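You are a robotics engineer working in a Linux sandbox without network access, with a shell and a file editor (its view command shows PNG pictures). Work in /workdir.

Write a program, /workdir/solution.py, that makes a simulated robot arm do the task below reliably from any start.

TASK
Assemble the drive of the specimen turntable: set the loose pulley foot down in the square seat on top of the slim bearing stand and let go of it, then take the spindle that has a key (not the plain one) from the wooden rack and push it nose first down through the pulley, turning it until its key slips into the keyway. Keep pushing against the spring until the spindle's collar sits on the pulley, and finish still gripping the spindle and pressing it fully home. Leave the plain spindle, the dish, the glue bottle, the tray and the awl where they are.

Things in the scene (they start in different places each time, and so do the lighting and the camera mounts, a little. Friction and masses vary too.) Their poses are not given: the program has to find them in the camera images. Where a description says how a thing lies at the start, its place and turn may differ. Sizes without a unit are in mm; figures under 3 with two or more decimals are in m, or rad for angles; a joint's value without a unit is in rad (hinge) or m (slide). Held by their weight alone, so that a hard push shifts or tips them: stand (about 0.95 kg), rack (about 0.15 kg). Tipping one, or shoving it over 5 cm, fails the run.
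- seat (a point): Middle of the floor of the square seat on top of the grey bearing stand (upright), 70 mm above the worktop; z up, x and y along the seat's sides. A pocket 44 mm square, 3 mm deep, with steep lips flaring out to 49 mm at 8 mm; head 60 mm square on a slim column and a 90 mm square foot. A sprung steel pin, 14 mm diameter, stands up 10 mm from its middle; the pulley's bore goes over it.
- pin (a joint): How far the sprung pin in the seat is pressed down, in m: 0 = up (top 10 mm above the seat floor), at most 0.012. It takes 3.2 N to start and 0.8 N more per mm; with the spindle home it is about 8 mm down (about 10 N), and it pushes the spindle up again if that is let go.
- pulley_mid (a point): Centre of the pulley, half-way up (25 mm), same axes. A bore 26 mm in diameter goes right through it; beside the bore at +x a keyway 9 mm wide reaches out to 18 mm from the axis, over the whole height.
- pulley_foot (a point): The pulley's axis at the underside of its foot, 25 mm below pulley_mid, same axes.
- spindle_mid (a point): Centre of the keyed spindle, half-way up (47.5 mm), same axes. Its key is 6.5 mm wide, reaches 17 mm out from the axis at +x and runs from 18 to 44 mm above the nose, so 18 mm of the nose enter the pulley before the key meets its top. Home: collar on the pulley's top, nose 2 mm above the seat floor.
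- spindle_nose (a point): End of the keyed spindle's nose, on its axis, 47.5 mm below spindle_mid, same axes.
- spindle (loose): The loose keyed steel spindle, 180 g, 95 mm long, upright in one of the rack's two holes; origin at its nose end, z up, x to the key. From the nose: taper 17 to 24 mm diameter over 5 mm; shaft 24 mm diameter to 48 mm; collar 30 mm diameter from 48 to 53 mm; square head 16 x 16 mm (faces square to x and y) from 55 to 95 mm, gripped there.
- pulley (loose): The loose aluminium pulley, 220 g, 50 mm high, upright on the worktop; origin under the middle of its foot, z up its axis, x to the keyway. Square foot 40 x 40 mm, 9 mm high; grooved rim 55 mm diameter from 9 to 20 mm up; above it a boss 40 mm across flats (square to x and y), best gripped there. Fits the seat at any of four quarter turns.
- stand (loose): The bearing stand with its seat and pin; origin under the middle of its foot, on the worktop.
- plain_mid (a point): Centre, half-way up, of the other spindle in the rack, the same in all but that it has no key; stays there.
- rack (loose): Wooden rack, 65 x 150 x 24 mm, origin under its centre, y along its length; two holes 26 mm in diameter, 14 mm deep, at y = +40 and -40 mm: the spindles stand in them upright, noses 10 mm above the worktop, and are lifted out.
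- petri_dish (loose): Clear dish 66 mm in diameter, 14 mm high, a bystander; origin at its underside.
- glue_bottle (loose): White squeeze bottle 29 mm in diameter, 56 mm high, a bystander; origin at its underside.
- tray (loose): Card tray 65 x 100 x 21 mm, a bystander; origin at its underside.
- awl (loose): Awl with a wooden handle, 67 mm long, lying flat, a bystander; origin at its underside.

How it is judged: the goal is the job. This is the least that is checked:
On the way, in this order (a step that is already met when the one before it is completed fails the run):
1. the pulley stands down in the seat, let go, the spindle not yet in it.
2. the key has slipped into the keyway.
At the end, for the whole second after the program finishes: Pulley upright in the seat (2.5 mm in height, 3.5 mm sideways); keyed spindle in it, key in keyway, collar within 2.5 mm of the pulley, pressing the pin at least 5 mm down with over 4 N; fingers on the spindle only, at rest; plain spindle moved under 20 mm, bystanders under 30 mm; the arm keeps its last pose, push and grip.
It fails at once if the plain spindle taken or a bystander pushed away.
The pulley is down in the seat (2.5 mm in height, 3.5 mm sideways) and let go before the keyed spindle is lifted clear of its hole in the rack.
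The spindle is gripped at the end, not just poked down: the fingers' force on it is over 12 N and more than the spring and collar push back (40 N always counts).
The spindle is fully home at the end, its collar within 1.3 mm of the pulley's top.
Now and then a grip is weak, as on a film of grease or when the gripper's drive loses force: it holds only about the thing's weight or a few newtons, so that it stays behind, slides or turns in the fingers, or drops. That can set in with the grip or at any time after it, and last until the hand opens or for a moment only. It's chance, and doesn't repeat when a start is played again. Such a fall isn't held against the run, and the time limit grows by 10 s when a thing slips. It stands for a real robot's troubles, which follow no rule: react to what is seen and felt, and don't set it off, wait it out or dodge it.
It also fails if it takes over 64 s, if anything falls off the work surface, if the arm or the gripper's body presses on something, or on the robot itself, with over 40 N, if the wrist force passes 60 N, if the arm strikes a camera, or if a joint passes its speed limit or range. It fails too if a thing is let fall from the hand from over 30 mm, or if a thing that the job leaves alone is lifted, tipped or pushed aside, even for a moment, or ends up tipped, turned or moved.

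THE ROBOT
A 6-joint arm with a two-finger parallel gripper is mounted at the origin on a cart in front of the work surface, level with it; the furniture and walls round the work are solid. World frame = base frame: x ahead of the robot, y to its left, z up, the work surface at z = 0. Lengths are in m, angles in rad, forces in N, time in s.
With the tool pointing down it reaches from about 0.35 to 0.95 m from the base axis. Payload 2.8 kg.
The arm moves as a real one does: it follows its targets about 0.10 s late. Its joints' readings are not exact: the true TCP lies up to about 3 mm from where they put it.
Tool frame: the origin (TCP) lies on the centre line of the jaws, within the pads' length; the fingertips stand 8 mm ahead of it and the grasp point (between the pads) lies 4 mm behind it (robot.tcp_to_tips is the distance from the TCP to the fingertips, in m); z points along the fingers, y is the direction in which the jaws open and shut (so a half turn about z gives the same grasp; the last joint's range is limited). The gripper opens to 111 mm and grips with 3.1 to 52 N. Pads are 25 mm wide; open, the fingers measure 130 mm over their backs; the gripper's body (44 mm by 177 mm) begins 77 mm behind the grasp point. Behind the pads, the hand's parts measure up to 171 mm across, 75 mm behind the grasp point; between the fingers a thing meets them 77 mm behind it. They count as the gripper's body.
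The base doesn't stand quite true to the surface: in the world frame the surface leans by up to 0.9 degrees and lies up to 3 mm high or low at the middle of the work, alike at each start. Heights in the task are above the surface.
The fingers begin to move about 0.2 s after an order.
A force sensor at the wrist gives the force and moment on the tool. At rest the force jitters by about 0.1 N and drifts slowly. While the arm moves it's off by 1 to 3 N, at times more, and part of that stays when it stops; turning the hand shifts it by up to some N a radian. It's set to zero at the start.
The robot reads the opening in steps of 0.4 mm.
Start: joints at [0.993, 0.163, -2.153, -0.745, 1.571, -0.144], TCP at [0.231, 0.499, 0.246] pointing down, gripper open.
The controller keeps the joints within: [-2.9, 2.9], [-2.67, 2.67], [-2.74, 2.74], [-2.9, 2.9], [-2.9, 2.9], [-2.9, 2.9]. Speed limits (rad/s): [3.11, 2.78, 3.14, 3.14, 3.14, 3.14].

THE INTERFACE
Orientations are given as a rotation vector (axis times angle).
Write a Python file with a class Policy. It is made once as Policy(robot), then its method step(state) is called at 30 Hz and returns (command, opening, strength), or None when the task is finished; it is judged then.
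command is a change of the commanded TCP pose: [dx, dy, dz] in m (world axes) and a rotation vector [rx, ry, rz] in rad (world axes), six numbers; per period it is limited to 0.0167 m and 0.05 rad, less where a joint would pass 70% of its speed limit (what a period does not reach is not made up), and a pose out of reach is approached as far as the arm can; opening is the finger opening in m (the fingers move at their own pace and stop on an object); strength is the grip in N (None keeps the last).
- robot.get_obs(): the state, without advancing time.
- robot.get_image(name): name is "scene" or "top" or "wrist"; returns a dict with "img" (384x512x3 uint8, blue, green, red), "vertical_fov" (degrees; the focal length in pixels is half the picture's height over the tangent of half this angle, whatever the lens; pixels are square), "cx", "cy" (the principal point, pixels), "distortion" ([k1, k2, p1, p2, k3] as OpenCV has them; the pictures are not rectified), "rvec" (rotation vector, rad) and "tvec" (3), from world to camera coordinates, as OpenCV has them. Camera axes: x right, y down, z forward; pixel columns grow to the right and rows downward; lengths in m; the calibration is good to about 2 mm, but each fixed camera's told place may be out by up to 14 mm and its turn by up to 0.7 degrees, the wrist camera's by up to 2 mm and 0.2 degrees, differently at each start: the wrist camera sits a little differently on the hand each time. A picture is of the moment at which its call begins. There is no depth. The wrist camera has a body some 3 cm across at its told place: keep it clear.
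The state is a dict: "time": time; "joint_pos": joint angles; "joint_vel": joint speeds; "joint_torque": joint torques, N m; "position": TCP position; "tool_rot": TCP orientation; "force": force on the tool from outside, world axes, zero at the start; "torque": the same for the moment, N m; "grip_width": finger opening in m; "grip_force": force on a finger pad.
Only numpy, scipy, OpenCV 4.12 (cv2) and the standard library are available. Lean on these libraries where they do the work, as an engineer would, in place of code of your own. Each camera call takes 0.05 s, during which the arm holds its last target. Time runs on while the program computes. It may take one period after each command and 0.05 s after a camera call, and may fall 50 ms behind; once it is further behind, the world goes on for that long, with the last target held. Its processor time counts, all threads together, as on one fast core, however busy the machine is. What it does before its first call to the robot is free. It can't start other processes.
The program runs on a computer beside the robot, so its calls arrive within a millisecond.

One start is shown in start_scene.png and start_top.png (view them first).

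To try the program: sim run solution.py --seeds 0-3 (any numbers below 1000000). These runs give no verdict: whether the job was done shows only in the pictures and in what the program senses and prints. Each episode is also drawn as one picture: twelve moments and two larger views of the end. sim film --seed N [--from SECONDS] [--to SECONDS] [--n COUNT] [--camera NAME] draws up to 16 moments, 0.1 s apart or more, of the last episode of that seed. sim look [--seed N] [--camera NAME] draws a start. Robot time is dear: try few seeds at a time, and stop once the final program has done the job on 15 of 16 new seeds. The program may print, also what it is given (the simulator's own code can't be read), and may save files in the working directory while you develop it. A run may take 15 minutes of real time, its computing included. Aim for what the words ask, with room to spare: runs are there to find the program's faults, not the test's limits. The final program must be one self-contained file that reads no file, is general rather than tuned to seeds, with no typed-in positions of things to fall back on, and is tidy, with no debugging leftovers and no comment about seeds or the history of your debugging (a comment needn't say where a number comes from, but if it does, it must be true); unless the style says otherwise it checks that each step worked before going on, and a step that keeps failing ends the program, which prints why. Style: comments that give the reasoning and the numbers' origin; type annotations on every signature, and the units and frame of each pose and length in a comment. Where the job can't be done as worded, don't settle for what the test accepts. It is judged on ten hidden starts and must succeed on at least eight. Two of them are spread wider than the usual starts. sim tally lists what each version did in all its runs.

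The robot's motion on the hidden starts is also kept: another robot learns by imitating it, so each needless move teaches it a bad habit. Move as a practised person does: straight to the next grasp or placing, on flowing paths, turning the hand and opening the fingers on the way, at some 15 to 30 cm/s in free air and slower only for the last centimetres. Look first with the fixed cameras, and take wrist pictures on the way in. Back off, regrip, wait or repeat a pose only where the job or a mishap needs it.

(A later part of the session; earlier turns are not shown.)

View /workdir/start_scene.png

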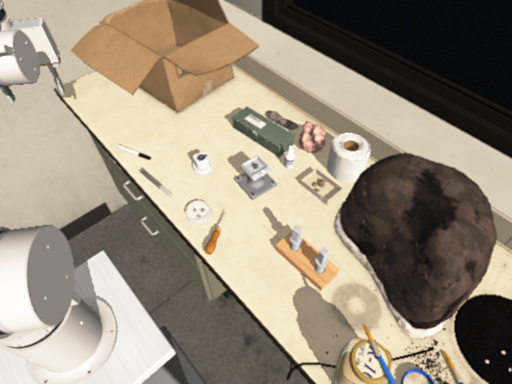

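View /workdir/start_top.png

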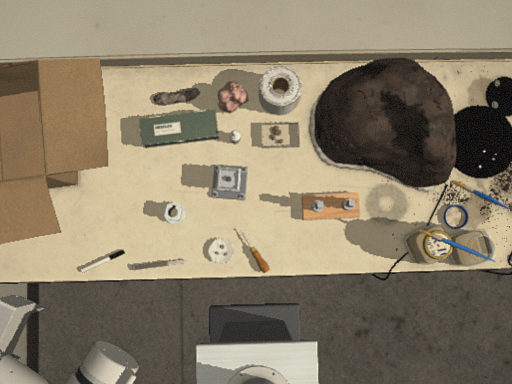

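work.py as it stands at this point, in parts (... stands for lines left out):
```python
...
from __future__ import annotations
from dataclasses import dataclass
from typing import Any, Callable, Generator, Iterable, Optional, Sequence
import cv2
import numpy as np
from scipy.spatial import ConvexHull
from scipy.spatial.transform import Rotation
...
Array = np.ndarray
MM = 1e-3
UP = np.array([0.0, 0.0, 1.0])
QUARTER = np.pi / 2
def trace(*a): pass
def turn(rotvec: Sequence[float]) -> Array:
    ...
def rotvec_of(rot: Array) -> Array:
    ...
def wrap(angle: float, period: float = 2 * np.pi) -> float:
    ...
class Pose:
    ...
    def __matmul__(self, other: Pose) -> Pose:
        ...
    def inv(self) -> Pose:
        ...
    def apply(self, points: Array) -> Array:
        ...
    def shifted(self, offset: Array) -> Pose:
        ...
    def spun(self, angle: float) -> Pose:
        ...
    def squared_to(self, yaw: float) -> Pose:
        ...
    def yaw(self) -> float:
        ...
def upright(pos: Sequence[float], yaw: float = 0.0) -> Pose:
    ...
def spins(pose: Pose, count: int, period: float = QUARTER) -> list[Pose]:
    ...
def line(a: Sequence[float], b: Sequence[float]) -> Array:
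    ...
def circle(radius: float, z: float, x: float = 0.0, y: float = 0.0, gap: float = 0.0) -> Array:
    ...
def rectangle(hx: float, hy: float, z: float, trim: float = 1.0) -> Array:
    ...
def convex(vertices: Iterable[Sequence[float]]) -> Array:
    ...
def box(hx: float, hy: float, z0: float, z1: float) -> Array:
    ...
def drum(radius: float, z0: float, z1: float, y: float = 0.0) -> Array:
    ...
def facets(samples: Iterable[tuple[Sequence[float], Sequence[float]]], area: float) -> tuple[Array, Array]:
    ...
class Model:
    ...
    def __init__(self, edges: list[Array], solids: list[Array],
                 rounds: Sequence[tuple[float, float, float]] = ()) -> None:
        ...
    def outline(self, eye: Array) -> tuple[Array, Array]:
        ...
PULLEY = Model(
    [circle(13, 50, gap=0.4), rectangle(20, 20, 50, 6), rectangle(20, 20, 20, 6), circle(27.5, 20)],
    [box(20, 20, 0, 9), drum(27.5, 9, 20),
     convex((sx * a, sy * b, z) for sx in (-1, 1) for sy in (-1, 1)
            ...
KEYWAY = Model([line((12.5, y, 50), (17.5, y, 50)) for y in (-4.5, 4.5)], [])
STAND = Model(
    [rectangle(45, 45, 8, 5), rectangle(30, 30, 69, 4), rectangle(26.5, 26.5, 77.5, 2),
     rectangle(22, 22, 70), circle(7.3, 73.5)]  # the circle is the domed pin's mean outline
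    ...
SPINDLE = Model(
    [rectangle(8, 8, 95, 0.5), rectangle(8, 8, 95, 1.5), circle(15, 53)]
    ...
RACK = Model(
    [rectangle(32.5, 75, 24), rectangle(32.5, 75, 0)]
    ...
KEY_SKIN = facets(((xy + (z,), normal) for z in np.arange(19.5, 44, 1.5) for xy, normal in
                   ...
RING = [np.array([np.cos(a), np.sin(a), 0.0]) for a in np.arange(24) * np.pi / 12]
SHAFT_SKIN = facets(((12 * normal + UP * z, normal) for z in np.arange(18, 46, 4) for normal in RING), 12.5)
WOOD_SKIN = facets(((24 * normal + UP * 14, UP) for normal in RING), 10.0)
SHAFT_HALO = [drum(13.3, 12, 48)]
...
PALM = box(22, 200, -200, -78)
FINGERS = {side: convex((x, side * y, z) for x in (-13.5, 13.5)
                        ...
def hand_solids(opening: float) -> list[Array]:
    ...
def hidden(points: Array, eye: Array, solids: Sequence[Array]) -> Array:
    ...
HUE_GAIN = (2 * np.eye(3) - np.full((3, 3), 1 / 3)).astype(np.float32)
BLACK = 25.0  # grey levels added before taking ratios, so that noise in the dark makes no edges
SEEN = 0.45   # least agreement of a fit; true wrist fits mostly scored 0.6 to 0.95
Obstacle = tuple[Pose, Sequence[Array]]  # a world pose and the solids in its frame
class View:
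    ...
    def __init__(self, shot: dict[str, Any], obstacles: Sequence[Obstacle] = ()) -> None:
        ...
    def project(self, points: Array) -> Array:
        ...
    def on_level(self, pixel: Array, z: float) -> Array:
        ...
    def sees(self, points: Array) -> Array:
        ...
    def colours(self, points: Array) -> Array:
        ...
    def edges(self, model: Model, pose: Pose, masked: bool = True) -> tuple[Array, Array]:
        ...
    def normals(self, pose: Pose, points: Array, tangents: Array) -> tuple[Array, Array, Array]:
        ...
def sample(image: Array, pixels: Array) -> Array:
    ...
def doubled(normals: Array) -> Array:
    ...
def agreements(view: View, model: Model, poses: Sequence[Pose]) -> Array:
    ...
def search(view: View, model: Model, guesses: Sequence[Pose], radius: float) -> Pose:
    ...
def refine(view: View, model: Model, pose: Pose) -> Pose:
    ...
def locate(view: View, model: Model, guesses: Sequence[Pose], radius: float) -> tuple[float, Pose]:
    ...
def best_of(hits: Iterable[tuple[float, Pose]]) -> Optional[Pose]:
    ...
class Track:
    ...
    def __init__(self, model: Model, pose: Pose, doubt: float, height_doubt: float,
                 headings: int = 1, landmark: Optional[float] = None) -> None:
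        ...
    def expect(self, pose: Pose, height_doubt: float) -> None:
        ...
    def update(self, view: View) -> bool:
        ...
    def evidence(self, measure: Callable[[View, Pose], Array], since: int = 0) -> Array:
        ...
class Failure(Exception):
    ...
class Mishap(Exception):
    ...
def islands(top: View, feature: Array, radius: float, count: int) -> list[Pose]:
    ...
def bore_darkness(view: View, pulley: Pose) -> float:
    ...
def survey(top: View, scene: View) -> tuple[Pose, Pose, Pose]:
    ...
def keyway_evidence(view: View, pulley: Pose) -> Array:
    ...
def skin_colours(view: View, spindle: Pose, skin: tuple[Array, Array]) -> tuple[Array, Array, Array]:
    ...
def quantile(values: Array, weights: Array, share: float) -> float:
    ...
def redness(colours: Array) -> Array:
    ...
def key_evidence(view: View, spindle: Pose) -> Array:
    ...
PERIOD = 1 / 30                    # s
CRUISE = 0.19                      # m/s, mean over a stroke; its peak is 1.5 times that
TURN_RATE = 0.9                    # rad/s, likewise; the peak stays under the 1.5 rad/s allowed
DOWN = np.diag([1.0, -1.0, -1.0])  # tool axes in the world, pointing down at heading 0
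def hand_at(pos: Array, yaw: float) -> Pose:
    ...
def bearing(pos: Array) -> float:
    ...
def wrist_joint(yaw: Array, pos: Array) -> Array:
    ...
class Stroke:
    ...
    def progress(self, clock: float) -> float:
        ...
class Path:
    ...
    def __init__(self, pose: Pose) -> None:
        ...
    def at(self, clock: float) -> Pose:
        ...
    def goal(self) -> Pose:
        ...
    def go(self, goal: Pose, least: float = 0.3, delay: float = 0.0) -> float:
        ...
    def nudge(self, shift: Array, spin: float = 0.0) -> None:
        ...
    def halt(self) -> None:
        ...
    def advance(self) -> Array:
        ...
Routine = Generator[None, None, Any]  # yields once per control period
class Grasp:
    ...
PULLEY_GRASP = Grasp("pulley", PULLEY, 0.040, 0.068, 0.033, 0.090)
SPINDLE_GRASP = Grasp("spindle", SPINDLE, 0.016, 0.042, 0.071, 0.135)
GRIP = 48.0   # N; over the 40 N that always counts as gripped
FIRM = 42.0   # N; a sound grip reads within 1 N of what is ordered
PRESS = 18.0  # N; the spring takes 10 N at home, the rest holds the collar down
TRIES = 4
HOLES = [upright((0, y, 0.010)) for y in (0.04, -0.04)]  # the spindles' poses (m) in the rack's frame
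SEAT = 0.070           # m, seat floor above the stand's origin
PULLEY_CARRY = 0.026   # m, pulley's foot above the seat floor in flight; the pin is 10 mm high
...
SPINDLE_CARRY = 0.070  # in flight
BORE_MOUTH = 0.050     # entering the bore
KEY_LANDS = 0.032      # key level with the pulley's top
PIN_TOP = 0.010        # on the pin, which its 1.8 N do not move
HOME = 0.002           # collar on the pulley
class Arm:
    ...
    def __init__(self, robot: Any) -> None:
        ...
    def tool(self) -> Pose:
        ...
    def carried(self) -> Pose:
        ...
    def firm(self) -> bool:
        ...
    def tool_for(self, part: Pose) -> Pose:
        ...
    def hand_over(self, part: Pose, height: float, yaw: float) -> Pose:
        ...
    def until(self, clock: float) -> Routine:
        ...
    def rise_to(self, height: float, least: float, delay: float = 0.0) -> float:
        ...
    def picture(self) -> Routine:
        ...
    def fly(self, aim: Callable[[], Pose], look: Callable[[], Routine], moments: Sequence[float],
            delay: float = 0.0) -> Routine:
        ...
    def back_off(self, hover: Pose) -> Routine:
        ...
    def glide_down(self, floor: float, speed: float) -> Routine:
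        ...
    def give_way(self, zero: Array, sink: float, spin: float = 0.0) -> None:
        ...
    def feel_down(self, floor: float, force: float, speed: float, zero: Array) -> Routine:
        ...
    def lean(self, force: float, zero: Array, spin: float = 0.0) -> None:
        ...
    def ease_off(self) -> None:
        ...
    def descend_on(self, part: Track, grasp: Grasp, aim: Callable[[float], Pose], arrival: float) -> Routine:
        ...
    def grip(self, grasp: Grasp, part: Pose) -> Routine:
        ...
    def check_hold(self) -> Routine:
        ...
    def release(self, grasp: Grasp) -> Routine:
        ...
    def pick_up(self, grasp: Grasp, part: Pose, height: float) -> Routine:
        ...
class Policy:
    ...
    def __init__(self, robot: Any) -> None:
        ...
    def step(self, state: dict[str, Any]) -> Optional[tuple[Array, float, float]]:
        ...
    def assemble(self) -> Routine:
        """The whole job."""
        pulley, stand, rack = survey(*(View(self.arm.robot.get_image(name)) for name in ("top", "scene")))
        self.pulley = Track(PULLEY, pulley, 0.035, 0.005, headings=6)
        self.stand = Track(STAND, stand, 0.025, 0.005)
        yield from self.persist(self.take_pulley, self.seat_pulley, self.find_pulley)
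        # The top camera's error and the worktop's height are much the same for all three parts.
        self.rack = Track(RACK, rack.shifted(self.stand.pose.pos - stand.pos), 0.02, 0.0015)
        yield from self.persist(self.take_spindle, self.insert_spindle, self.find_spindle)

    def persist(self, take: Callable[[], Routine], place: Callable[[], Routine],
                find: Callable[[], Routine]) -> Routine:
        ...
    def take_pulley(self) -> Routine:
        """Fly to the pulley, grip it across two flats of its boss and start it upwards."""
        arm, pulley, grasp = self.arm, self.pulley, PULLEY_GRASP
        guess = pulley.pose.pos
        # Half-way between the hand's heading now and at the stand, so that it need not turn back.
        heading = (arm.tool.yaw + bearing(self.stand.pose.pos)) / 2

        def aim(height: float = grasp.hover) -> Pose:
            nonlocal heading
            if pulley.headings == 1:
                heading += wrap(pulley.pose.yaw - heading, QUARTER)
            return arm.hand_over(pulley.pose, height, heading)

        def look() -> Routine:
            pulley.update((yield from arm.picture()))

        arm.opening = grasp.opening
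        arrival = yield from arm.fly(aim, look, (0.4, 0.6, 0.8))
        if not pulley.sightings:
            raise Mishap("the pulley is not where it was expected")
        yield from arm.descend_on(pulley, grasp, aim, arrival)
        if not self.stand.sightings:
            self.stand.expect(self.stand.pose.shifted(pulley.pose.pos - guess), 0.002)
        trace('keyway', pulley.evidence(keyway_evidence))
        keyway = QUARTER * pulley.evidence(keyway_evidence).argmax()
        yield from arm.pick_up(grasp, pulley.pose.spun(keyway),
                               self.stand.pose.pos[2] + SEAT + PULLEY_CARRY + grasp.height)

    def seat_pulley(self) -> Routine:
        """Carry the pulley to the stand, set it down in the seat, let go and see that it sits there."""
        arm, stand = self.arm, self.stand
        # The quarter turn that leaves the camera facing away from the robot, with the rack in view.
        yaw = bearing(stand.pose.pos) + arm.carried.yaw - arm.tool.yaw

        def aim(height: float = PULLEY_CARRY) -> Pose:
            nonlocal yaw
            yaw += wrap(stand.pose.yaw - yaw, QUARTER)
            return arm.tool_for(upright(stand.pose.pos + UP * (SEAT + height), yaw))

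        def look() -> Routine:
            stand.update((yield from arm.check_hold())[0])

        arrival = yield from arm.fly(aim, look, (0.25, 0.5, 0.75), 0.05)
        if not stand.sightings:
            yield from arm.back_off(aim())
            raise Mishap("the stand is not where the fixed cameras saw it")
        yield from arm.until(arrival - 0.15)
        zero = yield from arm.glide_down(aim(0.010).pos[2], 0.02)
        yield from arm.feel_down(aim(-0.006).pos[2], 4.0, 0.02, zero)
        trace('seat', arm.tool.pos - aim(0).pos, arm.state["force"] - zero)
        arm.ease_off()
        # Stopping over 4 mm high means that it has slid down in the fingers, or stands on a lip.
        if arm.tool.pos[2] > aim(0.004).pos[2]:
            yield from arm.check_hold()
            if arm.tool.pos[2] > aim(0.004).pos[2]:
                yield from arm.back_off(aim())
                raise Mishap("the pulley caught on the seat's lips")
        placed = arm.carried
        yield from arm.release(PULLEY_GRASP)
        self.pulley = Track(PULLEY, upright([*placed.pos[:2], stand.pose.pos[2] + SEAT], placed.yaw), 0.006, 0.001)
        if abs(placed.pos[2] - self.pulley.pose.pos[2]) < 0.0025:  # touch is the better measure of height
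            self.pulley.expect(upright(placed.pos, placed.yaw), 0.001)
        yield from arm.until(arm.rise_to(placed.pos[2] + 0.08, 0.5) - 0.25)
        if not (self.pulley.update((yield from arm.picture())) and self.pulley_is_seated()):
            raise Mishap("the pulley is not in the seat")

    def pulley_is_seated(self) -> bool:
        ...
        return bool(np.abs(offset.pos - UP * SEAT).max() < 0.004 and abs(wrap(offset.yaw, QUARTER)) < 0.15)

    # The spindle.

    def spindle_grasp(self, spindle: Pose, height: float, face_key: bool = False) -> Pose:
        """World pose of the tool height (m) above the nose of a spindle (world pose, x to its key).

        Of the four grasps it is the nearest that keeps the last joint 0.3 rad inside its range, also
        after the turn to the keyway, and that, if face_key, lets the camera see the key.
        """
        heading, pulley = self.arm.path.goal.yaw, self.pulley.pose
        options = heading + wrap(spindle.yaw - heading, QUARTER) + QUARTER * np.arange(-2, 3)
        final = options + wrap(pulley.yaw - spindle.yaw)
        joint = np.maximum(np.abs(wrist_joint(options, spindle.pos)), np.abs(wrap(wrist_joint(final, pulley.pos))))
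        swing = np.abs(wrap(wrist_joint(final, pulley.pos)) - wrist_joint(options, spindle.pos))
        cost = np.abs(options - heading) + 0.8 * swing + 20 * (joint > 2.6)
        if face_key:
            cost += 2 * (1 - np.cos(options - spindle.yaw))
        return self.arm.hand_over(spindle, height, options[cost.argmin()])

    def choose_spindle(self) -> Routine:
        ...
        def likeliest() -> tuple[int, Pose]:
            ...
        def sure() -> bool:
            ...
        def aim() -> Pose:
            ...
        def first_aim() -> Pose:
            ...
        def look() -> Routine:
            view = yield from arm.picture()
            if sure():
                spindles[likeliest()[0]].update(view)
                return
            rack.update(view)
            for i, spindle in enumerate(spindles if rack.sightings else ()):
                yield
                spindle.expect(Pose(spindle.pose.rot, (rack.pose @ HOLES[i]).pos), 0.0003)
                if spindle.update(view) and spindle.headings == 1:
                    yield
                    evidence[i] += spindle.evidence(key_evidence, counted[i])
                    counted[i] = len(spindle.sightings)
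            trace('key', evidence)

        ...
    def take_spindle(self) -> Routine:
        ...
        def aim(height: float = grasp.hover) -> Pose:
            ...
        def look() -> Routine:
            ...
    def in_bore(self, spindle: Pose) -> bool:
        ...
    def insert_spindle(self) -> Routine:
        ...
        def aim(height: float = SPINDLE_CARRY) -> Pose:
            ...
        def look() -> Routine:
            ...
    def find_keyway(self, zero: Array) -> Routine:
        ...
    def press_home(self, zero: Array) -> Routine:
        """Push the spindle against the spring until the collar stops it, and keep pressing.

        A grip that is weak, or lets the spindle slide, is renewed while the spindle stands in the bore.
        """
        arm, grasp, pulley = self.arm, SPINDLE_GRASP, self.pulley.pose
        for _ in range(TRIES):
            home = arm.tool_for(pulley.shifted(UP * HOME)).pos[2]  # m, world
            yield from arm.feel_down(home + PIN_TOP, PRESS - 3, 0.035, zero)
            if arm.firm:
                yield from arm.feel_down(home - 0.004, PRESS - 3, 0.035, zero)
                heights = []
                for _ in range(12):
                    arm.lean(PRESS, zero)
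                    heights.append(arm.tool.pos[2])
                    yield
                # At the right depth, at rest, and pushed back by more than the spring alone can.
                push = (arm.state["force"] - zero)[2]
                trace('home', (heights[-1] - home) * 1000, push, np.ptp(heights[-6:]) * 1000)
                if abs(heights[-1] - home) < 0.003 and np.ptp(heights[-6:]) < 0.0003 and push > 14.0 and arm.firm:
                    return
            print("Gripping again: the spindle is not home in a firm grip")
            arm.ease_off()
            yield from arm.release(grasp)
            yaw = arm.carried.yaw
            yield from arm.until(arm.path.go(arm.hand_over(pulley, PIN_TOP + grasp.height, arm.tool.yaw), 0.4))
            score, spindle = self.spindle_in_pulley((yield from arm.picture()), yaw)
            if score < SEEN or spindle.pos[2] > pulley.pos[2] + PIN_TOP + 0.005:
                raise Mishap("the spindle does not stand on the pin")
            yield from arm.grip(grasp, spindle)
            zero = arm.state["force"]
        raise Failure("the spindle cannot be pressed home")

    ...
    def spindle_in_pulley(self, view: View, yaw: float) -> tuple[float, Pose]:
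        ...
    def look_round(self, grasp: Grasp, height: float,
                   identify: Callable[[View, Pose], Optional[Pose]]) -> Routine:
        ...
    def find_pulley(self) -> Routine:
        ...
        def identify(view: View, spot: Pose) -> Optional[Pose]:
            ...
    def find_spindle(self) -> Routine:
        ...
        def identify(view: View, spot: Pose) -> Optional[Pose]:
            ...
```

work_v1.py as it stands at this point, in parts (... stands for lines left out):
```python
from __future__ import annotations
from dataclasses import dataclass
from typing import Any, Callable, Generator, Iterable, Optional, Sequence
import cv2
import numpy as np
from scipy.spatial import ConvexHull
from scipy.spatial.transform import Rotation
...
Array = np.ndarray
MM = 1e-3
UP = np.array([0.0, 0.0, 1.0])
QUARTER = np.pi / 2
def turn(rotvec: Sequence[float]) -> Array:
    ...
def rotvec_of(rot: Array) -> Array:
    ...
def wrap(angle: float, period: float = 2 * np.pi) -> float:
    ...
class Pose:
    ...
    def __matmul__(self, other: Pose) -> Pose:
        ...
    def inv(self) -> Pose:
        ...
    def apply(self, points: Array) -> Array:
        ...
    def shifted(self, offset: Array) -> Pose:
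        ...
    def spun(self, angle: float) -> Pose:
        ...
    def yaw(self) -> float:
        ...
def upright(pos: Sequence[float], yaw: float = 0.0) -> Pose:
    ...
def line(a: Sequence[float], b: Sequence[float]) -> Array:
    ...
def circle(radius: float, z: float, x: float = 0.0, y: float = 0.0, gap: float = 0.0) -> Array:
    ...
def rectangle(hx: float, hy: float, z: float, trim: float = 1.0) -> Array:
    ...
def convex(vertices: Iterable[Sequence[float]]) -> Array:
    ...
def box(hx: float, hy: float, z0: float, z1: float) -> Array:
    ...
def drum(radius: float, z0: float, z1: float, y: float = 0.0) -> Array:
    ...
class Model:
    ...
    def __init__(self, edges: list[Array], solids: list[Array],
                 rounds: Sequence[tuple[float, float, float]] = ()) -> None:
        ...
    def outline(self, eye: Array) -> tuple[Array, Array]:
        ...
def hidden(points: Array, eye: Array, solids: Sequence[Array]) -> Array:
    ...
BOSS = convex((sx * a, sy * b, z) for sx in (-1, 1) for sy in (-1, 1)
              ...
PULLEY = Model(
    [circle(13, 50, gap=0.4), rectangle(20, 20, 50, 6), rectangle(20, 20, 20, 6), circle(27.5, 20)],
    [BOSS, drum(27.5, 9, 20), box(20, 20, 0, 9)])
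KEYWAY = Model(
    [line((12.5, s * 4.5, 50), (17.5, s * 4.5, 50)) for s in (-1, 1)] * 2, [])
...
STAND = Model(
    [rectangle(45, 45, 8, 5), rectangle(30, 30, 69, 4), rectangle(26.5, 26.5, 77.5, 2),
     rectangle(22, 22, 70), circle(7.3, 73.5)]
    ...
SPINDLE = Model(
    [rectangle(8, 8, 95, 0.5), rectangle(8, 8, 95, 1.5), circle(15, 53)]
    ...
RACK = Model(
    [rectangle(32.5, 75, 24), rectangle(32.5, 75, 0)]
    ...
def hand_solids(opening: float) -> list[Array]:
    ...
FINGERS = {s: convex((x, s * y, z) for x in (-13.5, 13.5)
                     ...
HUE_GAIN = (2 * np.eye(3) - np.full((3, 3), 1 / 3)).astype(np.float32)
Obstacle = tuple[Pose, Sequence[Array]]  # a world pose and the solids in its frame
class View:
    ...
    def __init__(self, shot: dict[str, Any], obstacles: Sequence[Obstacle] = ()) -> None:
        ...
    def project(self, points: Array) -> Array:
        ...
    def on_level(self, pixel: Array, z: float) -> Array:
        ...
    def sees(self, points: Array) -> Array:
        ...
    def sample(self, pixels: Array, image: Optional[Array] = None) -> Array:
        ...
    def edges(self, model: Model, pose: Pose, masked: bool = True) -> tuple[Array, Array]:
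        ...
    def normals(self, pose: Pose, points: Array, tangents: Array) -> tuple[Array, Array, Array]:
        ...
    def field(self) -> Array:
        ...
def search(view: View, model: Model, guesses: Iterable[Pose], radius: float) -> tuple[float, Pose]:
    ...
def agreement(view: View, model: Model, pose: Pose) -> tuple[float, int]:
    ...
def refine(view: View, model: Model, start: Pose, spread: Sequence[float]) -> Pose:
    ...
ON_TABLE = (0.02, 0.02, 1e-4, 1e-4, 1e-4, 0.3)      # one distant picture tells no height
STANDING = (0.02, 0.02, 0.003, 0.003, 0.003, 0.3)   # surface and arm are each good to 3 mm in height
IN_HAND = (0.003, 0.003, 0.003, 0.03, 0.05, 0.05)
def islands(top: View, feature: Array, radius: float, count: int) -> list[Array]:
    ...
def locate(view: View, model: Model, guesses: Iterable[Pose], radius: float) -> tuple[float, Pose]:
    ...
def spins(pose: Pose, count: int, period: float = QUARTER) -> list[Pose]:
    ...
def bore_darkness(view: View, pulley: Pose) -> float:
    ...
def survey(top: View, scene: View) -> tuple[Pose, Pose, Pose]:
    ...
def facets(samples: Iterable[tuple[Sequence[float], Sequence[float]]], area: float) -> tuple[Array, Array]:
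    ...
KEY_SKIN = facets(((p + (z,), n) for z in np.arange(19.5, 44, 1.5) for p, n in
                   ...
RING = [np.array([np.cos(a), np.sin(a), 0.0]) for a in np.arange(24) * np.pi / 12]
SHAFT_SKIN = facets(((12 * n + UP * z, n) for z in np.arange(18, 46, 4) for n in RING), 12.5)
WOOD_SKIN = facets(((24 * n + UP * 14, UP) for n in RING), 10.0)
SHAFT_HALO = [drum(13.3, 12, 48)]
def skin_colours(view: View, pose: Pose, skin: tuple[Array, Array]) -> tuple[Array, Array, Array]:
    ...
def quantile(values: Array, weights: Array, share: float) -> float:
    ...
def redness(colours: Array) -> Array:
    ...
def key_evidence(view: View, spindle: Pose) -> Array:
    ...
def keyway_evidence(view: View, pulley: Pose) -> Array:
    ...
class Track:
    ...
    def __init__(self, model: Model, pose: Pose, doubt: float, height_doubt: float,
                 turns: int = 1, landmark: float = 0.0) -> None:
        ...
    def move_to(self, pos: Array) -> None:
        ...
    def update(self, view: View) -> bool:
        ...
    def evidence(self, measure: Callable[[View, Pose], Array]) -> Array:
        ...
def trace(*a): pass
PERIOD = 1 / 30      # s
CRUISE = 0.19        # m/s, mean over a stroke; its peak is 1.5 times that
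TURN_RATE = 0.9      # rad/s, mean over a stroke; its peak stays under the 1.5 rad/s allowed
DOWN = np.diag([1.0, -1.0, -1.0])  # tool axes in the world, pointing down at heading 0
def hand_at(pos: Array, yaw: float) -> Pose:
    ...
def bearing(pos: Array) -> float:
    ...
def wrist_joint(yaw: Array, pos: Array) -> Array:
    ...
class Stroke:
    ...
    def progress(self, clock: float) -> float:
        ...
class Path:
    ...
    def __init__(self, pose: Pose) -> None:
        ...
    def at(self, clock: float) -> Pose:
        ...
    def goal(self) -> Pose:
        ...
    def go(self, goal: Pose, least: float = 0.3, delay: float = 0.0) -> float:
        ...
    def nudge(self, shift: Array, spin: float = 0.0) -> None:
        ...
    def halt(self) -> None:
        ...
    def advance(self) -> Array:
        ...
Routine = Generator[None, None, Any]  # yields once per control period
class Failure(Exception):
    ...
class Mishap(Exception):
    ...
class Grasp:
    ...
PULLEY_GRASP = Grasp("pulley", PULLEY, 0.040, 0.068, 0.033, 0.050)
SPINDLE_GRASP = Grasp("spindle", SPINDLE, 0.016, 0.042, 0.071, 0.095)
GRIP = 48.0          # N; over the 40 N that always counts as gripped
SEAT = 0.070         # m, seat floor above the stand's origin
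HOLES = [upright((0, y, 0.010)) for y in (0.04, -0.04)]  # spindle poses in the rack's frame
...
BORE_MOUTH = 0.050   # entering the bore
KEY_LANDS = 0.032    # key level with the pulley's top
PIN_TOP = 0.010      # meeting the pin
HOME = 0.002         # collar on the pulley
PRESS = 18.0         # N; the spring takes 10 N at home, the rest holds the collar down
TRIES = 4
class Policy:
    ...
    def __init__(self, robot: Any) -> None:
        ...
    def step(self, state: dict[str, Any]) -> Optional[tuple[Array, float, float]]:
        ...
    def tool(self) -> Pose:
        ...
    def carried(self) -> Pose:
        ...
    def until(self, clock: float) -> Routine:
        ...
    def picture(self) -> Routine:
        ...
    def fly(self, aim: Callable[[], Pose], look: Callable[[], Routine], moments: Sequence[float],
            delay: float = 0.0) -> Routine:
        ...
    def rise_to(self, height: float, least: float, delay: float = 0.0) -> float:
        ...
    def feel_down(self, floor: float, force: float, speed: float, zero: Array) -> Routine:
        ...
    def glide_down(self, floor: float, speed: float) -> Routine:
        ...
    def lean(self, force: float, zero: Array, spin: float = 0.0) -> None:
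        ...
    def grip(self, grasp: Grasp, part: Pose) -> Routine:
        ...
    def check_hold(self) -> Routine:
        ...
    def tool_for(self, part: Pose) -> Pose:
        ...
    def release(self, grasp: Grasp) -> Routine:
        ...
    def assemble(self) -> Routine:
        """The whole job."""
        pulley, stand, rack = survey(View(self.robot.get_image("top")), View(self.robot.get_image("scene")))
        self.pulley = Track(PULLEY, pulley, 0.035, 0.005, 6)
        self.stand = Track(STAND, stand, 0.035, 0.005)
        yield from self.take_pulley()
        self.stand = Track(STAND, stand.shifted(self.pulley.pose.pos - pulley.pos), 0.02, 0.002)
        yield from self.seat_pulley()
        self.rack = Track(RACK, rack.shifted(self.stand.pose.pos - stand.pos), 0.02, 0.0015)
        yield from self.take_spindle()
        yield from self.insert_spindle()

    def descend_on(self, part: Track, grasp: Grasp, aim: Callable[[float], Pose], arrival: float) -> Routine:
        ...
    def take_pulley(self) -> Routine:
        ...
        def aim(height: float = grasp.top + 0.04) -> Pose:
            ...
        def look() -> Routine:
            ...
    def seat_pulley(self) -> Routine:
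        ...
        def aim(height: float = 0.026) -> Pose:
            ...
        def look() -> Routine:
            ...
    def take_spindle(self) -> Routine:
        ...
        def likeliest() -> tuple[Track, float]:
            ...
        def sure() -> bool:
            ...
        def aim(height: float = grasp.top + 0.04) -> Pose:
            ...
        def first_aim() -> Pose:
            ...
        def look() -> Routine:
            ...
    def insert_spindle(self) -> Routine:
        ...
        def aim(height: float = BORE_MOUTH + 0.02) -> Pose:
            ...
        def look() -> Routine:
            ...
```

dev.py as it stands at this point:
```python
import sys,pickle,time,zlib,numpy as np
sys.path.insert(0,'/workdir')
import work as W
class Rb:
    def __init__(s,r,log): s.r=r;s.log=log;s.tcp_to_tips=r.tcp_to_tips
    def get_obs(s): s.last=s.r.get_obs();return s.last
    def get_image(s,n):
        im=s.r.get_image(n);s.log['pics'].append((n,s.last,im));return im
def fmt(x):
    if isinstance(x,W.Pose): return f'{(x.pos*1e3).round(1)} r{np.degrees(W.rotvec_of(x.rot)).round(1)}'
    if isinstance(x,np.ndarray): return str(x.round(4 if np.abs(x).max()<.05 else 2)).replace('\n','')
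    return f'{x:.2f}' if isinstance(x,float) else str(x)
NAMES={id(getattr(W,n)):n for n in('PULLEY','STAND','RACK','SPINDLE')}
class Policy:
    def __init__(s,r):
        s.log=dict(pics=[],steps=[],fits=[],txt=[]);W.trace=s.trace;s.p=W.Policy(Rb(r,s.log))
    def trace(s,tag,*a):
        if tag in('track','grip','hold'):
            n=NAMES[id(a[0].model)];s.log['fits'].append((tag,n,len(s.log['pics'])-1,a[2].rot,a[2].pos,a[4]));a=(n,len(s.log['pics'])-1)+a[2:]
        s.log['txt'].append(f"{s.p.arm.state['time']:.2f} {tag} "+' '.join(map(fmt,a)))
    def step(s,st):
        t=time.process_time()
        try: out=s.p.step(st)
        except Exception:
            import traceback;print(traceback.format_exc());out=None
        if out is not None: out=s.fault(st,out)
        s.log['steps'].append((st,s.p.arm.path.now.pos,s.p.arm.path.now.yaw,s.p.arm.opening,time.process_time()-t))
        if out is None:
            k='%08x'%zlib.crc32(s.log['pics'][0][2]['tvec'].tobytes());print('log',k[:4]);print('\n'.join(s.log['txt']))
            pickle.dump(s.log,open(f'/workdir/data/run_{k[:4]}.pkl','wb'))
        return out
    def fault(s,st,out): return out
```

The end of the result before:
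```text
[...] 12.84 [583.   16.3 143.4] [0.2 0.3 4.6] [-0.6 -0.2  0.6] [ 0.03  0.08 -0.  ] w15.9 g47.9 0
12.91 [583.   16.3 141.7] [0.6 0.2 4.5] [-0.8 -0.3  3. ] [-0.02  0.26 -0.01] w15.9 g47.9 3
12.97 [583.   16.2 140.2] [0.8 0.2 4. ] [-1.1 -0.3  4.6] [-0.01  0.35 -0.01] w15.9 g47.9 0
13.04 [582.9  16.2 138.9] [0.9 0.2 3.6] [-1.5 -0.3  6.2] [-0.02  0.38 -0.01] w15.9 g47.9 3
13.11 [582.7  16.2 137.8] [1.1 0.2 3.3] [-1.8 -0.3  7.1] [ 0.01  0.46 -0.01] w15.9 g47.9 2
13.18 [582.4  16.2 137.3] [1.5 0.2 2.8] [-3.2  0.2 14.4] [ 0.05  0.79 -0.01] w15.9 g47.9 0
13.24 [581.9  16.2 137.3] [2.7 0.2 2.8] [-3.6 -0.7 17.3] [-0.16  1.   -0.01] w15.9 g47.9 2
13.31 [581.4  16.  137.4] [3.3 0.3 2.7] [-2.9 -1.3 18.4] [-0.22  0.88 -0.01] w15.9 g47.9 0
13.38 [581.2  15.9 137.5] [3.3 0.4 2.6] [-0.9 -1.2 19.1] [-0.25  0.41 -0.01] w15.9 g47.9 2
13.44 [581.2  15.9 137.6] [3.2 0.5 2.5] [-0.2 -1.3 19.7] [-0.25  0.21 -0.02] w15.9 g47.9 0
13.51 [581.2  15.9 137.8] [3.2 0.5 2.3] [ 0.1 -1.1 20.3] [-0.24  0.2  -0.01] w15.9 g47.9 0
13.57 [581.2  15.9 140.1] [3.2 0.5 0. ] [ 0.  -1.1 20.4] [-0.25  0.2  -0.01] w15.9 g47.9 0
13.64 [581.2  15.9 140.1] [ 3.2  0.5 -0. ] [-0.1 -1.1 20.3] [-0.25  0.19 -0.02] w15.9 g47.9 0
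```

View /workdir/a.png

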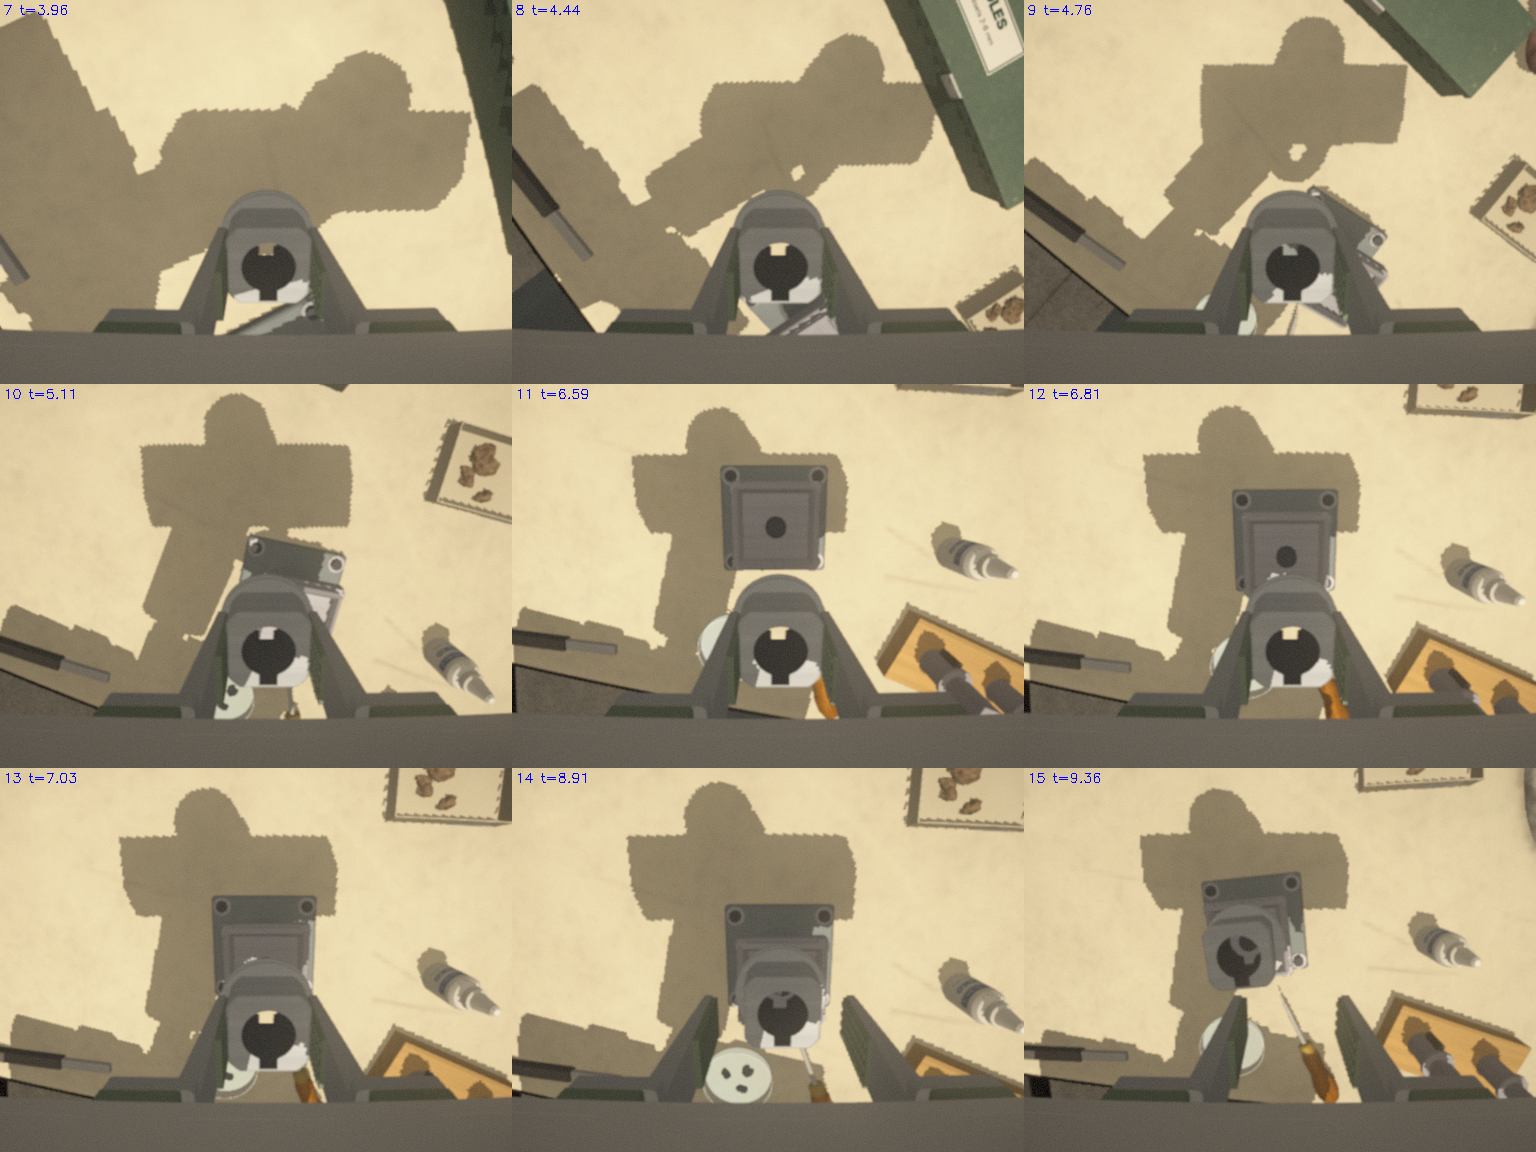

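```bash
cd /workdir; python3 - <<'E'
s=open('/workdir/work.py').read()
def rep(a,b):
    global s
    assert a in s,a
    s=s.replace(a,b)
rep('''        # Half-way between the hand's heading now and at the stand, so that it need not turn back.
        heading = (arm.tool.yaw + bearing(self.stand.pose.pos)) / 2
''','''        # Near the heading it will have at the stand: that keeps the stand in view beside the fingers.
        heading = bearing(self.stand.pose.pos) + 0.1 * wrap(arm.tool.yaw - bearing(self.stand.pose.pos))
''')
rep('''            pulley.update((yield from arm.picture()))

        arm.opening = grasp.opening
''','''            view = yield from arm.picture()
            pulley.update(view)
            yield
            self.stand.update(view)

        arm.opening = grasp.opening
''')
rep("Track(STAND, stand, 0.025, 0.005)","Track(STAND, stand, 0.035, 0.005)")
rep('''        self.pulley = Track(PULLEY, upright([*placed.pos[:2], stand.pose.pos[2] + SEAT], placed.yaw), 0.006, 0.001)
        if abs(placed.pos[2] - self.pulley.pose.pos[2]) < 0.0025:  # touch is the better measure of height
            self.pulley.expect(upright(placed.pos, placed.yaw), 0.001)
        yield from arm.until(arm.rise_to(placed.pos[2] + 0.08, 0.5) - 0.25)
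''','''        # Touch refines the seat's height, but only by 2 mm: beyond that the pulley has slid in the fingers.
        height = np.clip(placed.pos[2], *(stand.pose.pos[2] + SEAT + np.array([-0.002, 0.002])))
        self.pulley = Track(PULLEY, upright([*placed.pos[:2], height], placed.yaw), 0.006, 0.0002)
        yield from arm.until(arm.rise_to(height + 0.08, 0.5) - 0.25)
''')
rep('''        final = options + wrap(pulley.yaw - spindle.yaw)
        joint = np.maximum(np.abs(wrist_joint(options, spindle.pos)), np.abs(wrap(wrist_joint(final, pulley.pos))))
        swing = np.abs(wrap(wrist_joint(final, pulley.pos)) - wrist_joint(options, spindle.pos))
        cost = np.abs(options - heading) + 0.8 * swing + 20 * (joint > 2.6)
''','''        at_rack = wrist_joint(options, spindle.pos)
        at_pulley = wrap(wrist_joint(options + pulley.yaw - spindle.yaw, pulley.pos))
        swing = at_rack - at_pulley + bearing(pulley.pos) - bearing(spindle.pos)
        cost = np.abs(options - heading) + np.abs(swing) + 20 * (np.abs([at_rack, at_pulley]).max(axis=0) > 2.6)
''')
rep("Of the four grasps it is the nearest that keeps the last joint 0.3 rad inside its range, also\n        after the turn to the keyway, and that, if face_key, lets the camera see the key.",
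    "Of the four grasps it is the one that needs the least turning, there and on to the keyway, keeps\n        the last joint 0.3 rad inside its range and, if face_key, lets the camera see the key.")
rep("feel_down(home - 0.004, PRESS","feel_down(home - 0.007, PRESS")
rep('''                # At the right depth, at rest, and pushed back by more than the spring alone can.
''','''                # Deep enough (heights are good to 3 mm; sliding 10 mm would put the fingertips on the
                # collar), at rest, and pushed back by more than the spring alone can.
''')
rep('''                if abs(heights[-1] - home) < 0.003 and np.ptp(heights[-6:]) < 0.0003 and push > 14.0 and arm.firm:
''','''                if (-0.007 < heights[-1] - home < 0.0035 and np.ptp(heights[-6:]) < 0.0003
                        and push > 14.0 and arm.firm):
''')
open('/workdir/work.py','w').write(s)
E
cat > mkfault.py <<'E'
import sys
s=open('dev.py').read().replace("    def fault(s,st,out): return out\n","")
s=s.replace("        try: out=s.p.step(st)","        st=s.fake(st)\n        try: out=s.p.step(st)")
s+='''    PLAN=%s
    done=None;open=False;weak=False;blip=0;lost=False
    def fake(s,st):
        if s.open and s.p.arm.held and st['grip_width']>s.p.arm.held.width+.002: st=dict(st,grip_width=0.0)
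        elif s.open and s.p.arm.held: st=dict(st,grip_force=48.)
        return st
    def fault(s,st,out):
        p=s.p;a=p.arm;cmd,op,F=out;s.done=s.done or set()
        def once(k,c):
            if k in s.PLAN and k not in s.done and c: s.done.add(k);s.trace('FAULT',k);return True
        if a.held:
            n=a.held.name;c=a.carried.pos;d=np.linalg.norm((c-p.stand.pose.pos)[:2])
            if n=='pulley':
                if once('dropP',c[2]>.02): s.open=True
                if once('dropPmid',c[2]>.085 and d<.15): s.open=True
                if once('dropPseat',c[2]<.083 and d<.004): s.open=True
                if once('offP',c[2]<.095 and d<.01): a.path.go(a.path.goal.shifted(np.array([0,.0075,0])),.2)
                if once('blipP',c[2]>.06): s.blip=1
            else:
                if once('dropS',True): s.open=True
                if once('dropSbore',c[2]<.118 and d<.004): s.open=True
                if once('weakS',c[2]>.1): s.weak=True
                if once('weakS0',True): s.weak=True
                if once('yawS',c[2]<.135 and d<.01): a.path.go(a.path.goal.spun(.25),.3)
                if once('offS',c[2]<.135 and d<.01): a.path.go(a.path.goal.shifted(np.array([0,.008,0])),.2)
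                if once('blipS',c[2]>.09): s.blip=1
        if op>0: s.open=s.weak=False
        if s.blip: s.blip=0;return cmd,a.held.width+.0004,F
        return cmd,(.07 if s.open else op),(3.1 if s.weak else F)
''' % sys.argv[2].split(',')
open(sys.argv[1],'w').write(s)
E
python3 mkfault.py f1.py dropPmid,yawS,weakS; python3 mkfault.py f2.py offP,dropS,offS; python3 mkfault.py f3.py dropPseat,weakS0,dropSbore;  python3 mkfault.py f4.py blipP,blipS
for a in "f1.py 14" "f2.py 15" "f3.py 9" "f4.py 4"; do set -- $a; sim run $1 --seeds $2 > o_$2.txt; grep -v "track\|hold \|keyway" o_$2.txt | cut -c1-260; done
```

```text
seed 14: ran (9.95 s, 0.1 s of it while the program computed)
  peaks (forces smoothed over 0.04 s; joint_speed as a share of its limit): {'wrist_N': 3.15, 'joint_speed': 0.44}
  printed:
    Trying again: the pulley slipped out of the fingers
    Giving up: the pulley is lost or has fallen over
    log 2715
    0.00 votes [1.8  0.74 0.61]
    3.63 grip PULLEY 6 [536.2 160.8  -2.3] r[  -0.   -0. -108.] 1 0.75
    4.55 FAULT dropPmid
    5.80 find 0.29 [519.3  51.6  -4. ] r[ 0.   0.  11.6] 0.52 0.40 [535.7  56.7  66. ] r[ 0.   0.  11.8] 0.10
    6.38 find 0.30 [404.9  69.1  -4. ] r[ 0.   0.  42.7] 0.00 0.37 [525.2  60.8  66. ] r[ 0.   0.  10.6] 0.29
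    7.10 find 0.48 [468.1 208.7  -4. ] r[ 0.   0.  40.4] 0.33 0.28 [532.1  67.4  66. ] r[ 0.   0.  11.9] 0.16
    7.85 find 0.17 [507.9  40.   -4. ] r[0.  0.  9.2] 0.12 0.46 [537.5  55.9  66. ] r[ 0.   0.  25.3] 0.19
    8.60 find 0.30 [512.3  51.9  -4. ] r[ 0.   0.  10.1] 0.34 0.28 [534.8  48.   66. ] r[ 0.   0.  10.6] 0.15
seed 14 drawn, picture: /workdir/pics/film_30_14.png
1 run
seed 15: ran (24.02 s, 0.11 s of it while the program computed)
  peaks (forces smoothed over 0.04 s; joint_speed as a share of its limit): {'wrist_N': 18.16, 'joint_speed': 0.29}
  printed:
    Trying again: the pulley caught on the seat's lips
    Trying again: the spindle slipped out of the fingers
    Trying again: the spindle caught on the pulley's top
    log cdda
    0.00 votes [1.86 0.74 0.74]
    3.34 grip PULLEY 6 [4.674e+02 1.845e+02 1.000e-01] r[  0.    0.  133.3] 1 0.76
    5.26 FAULT offP
    5.76 seat [0.0028 0.0061 0.0086] [-1.32 -0.63  8.2 ]
    8.96 seat [0.0007 0.0003 0.0009] [-1.65  0.17 12.56]
    9.53 seated [ 0.3 -0.2 70.9] r[0.  0.  0.1]
    10.12 key [[ 1.   -1.63  0.   -1.7 ] [ 0.    0.    0.    0.  ]]
    11.84 grip SPINDLE 20 [ 481.5 -172.6    7.9] r[ 0.   0.  46.9] 1 0.84
    11.84 FAULT dropS
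    13.16 inpulley 0.00 [585.8  15.8  78.8] r[ 0.   0.  74.5] 0.00 [585.5  15.8 100.8] r[ 0.   0.  74.5]
    13.16 find 0.84 [ 481.7 -170.2    7.9] r[ 0.   0.  46.6] 0.64 [ 486.2 -173.9   21.9] r[ 0.   0.  49.6] 0.85 [ 479.1 -167.8   -2.1] r[ 0.   0.  45.7] 0.00 [585.8  15.8  78.8] r[ 0.   0.  74.5]
    15.07 grip SPINDLE 24 [ 482.8 -170.4    7.9] r[ 0.   0.  45.8] 1 0.84
    17.26 FAULT offS
    17.62 bore [0.0012 0.0067 0.0487] [-1.08 -0.8   9.21]
    22.73 home -1.37 19.67 0.00
seed 15 drawn, picture: /workdir/pics/film_31_15.png
1 run
seed 9: ran (21.91 s, 0.24 s of it while the program computed)
  peaks (forces smoothed over 0.04 s; joint_speed as a share of its limit): {'wrist_N': 36.76, 'joint_speed': 0.37}
  printed:
    Trying again: the pulley slipped out of the fingers
    Gripping again: the spindle is not firmly held
    Trying again: the spindle slipped out of the fingers
    Gripping again: the spindle is not home in a firm grip
    log 26e8
    0.00 votes [2.06 0.83 0.8 ]
    3.17 grip PULLEY 6 [461.6 297.3  -1.1] r[  0.    0.  133.9] 1 0.89
    5.86 FAULT dropPseat
    7.12 find 0.32 [515.1 -75.4  -2.4] r[0. 0. 9.] 0.54 0.81 [537.5 -64.5  67.6] r[0.  0.  9.5] 0.64
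    7.12 seated [ 0.6 -0.3 70. ] r[ 0.   0.  90.1]
    7.72 key [[0. 0. 0. 0.] [0. 0. 0. 0.]]
    8.11 key [[ 0.   -0.66  1.   -1.32] [ 0.   -1.19 -1.   -1.5 ]]
    9.88 grip SPINDLE 16 [ 387.6 -316.7    7.2] r[ 0.   0.  13.1] 1 0.85
    9.88 FAULT weakS0
    11.16 grip SPINDLE 17 [ 388.6 -316.9    7.2] r[ 0.   0.  13.6] 1 0.82
    14.14 FAULT dropSbore
    15.41 inpulley 0.67 [536.4 -63.8  77.3] r[  0.    0.  100.4] 0.33 [541.2 -64.   99.3] r[  0.    0.  115.5]
    15.41 find 0.00 [ 387.4 -321.7    7.2] r[  0.    0.  133.6] 0.00 [ 410.6 -282.4   21.2] r[ 0.   0.  99.9] 0.41 [509.8 -70.1  -2.4] r[  0.    0.  102.3] 0.67 [536.4 -63.8  77.3] r[  0.    0.  100.4]
    17.32 grip SPINDLE 25 [536.8 -63.6  77.3] r[  0.    0.  101.8] 1 0.77
    18.51 home 0.17 14.18 0.52
    19.21 inpulley 0.73 [538.9 -60.6  77.3] r[  0.    0.  100.2] 0.26 [536.7 -61.   99.3] r[ 0.   0.  98.3]
    19.76 grip SPINDLE 27 [539.4 -61.8  77.3] r[ 0.   0.  98.4] 1 0.79
    20.61 home -0.21 25.61 0.06
seed 9 drawn, picture: /workdir/pics/film_32_9.png
1 run
seed 4: ran (17.51 s, 0.21 s of it while the program computed)
  peaks (forces smoothed over 0.04 s; joint_speed as a share of its limit): {'wrist_N': 20.78, 'joint_speed': 0.35}
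  printed:
    Gripping again: the pulley is not firmly held
    log 3773
    0.00 votes [1.57 1.07 0.75]
    3.84 grip PULLEY 6 [570.5 191.7  -5.2] r[ 0.   0.  58.6] 1 0.84
    5.62 grip PULLEY 7 [571.3 193.   -5.2] r[ 0.   0.  58.6] 1 0.82
    6.51 FAULT blipP
    8.28 seat [ 0.0006  0.0004 -0.    ] [-2.33  0.19 13.8 ]
    8.84 seated [ 0.4 -1.2 70. ] r[ 0.   0.  -0.6]
    9.44 key [[ 1.07 -0.85 -0.15  0.  ] [ 0.    0.    0.    0.  ]]
    11.12 grip SPINDLE 17 [ 476.4 -204.7    4.3] r[  0.   0. -12.] 1 0.87
    11.96 FAULT blipS
    16.21 home 0.92 22.37 0.00
seed 4 drawn, picture: /workdir/pics/film_33_4.png
1 run
```

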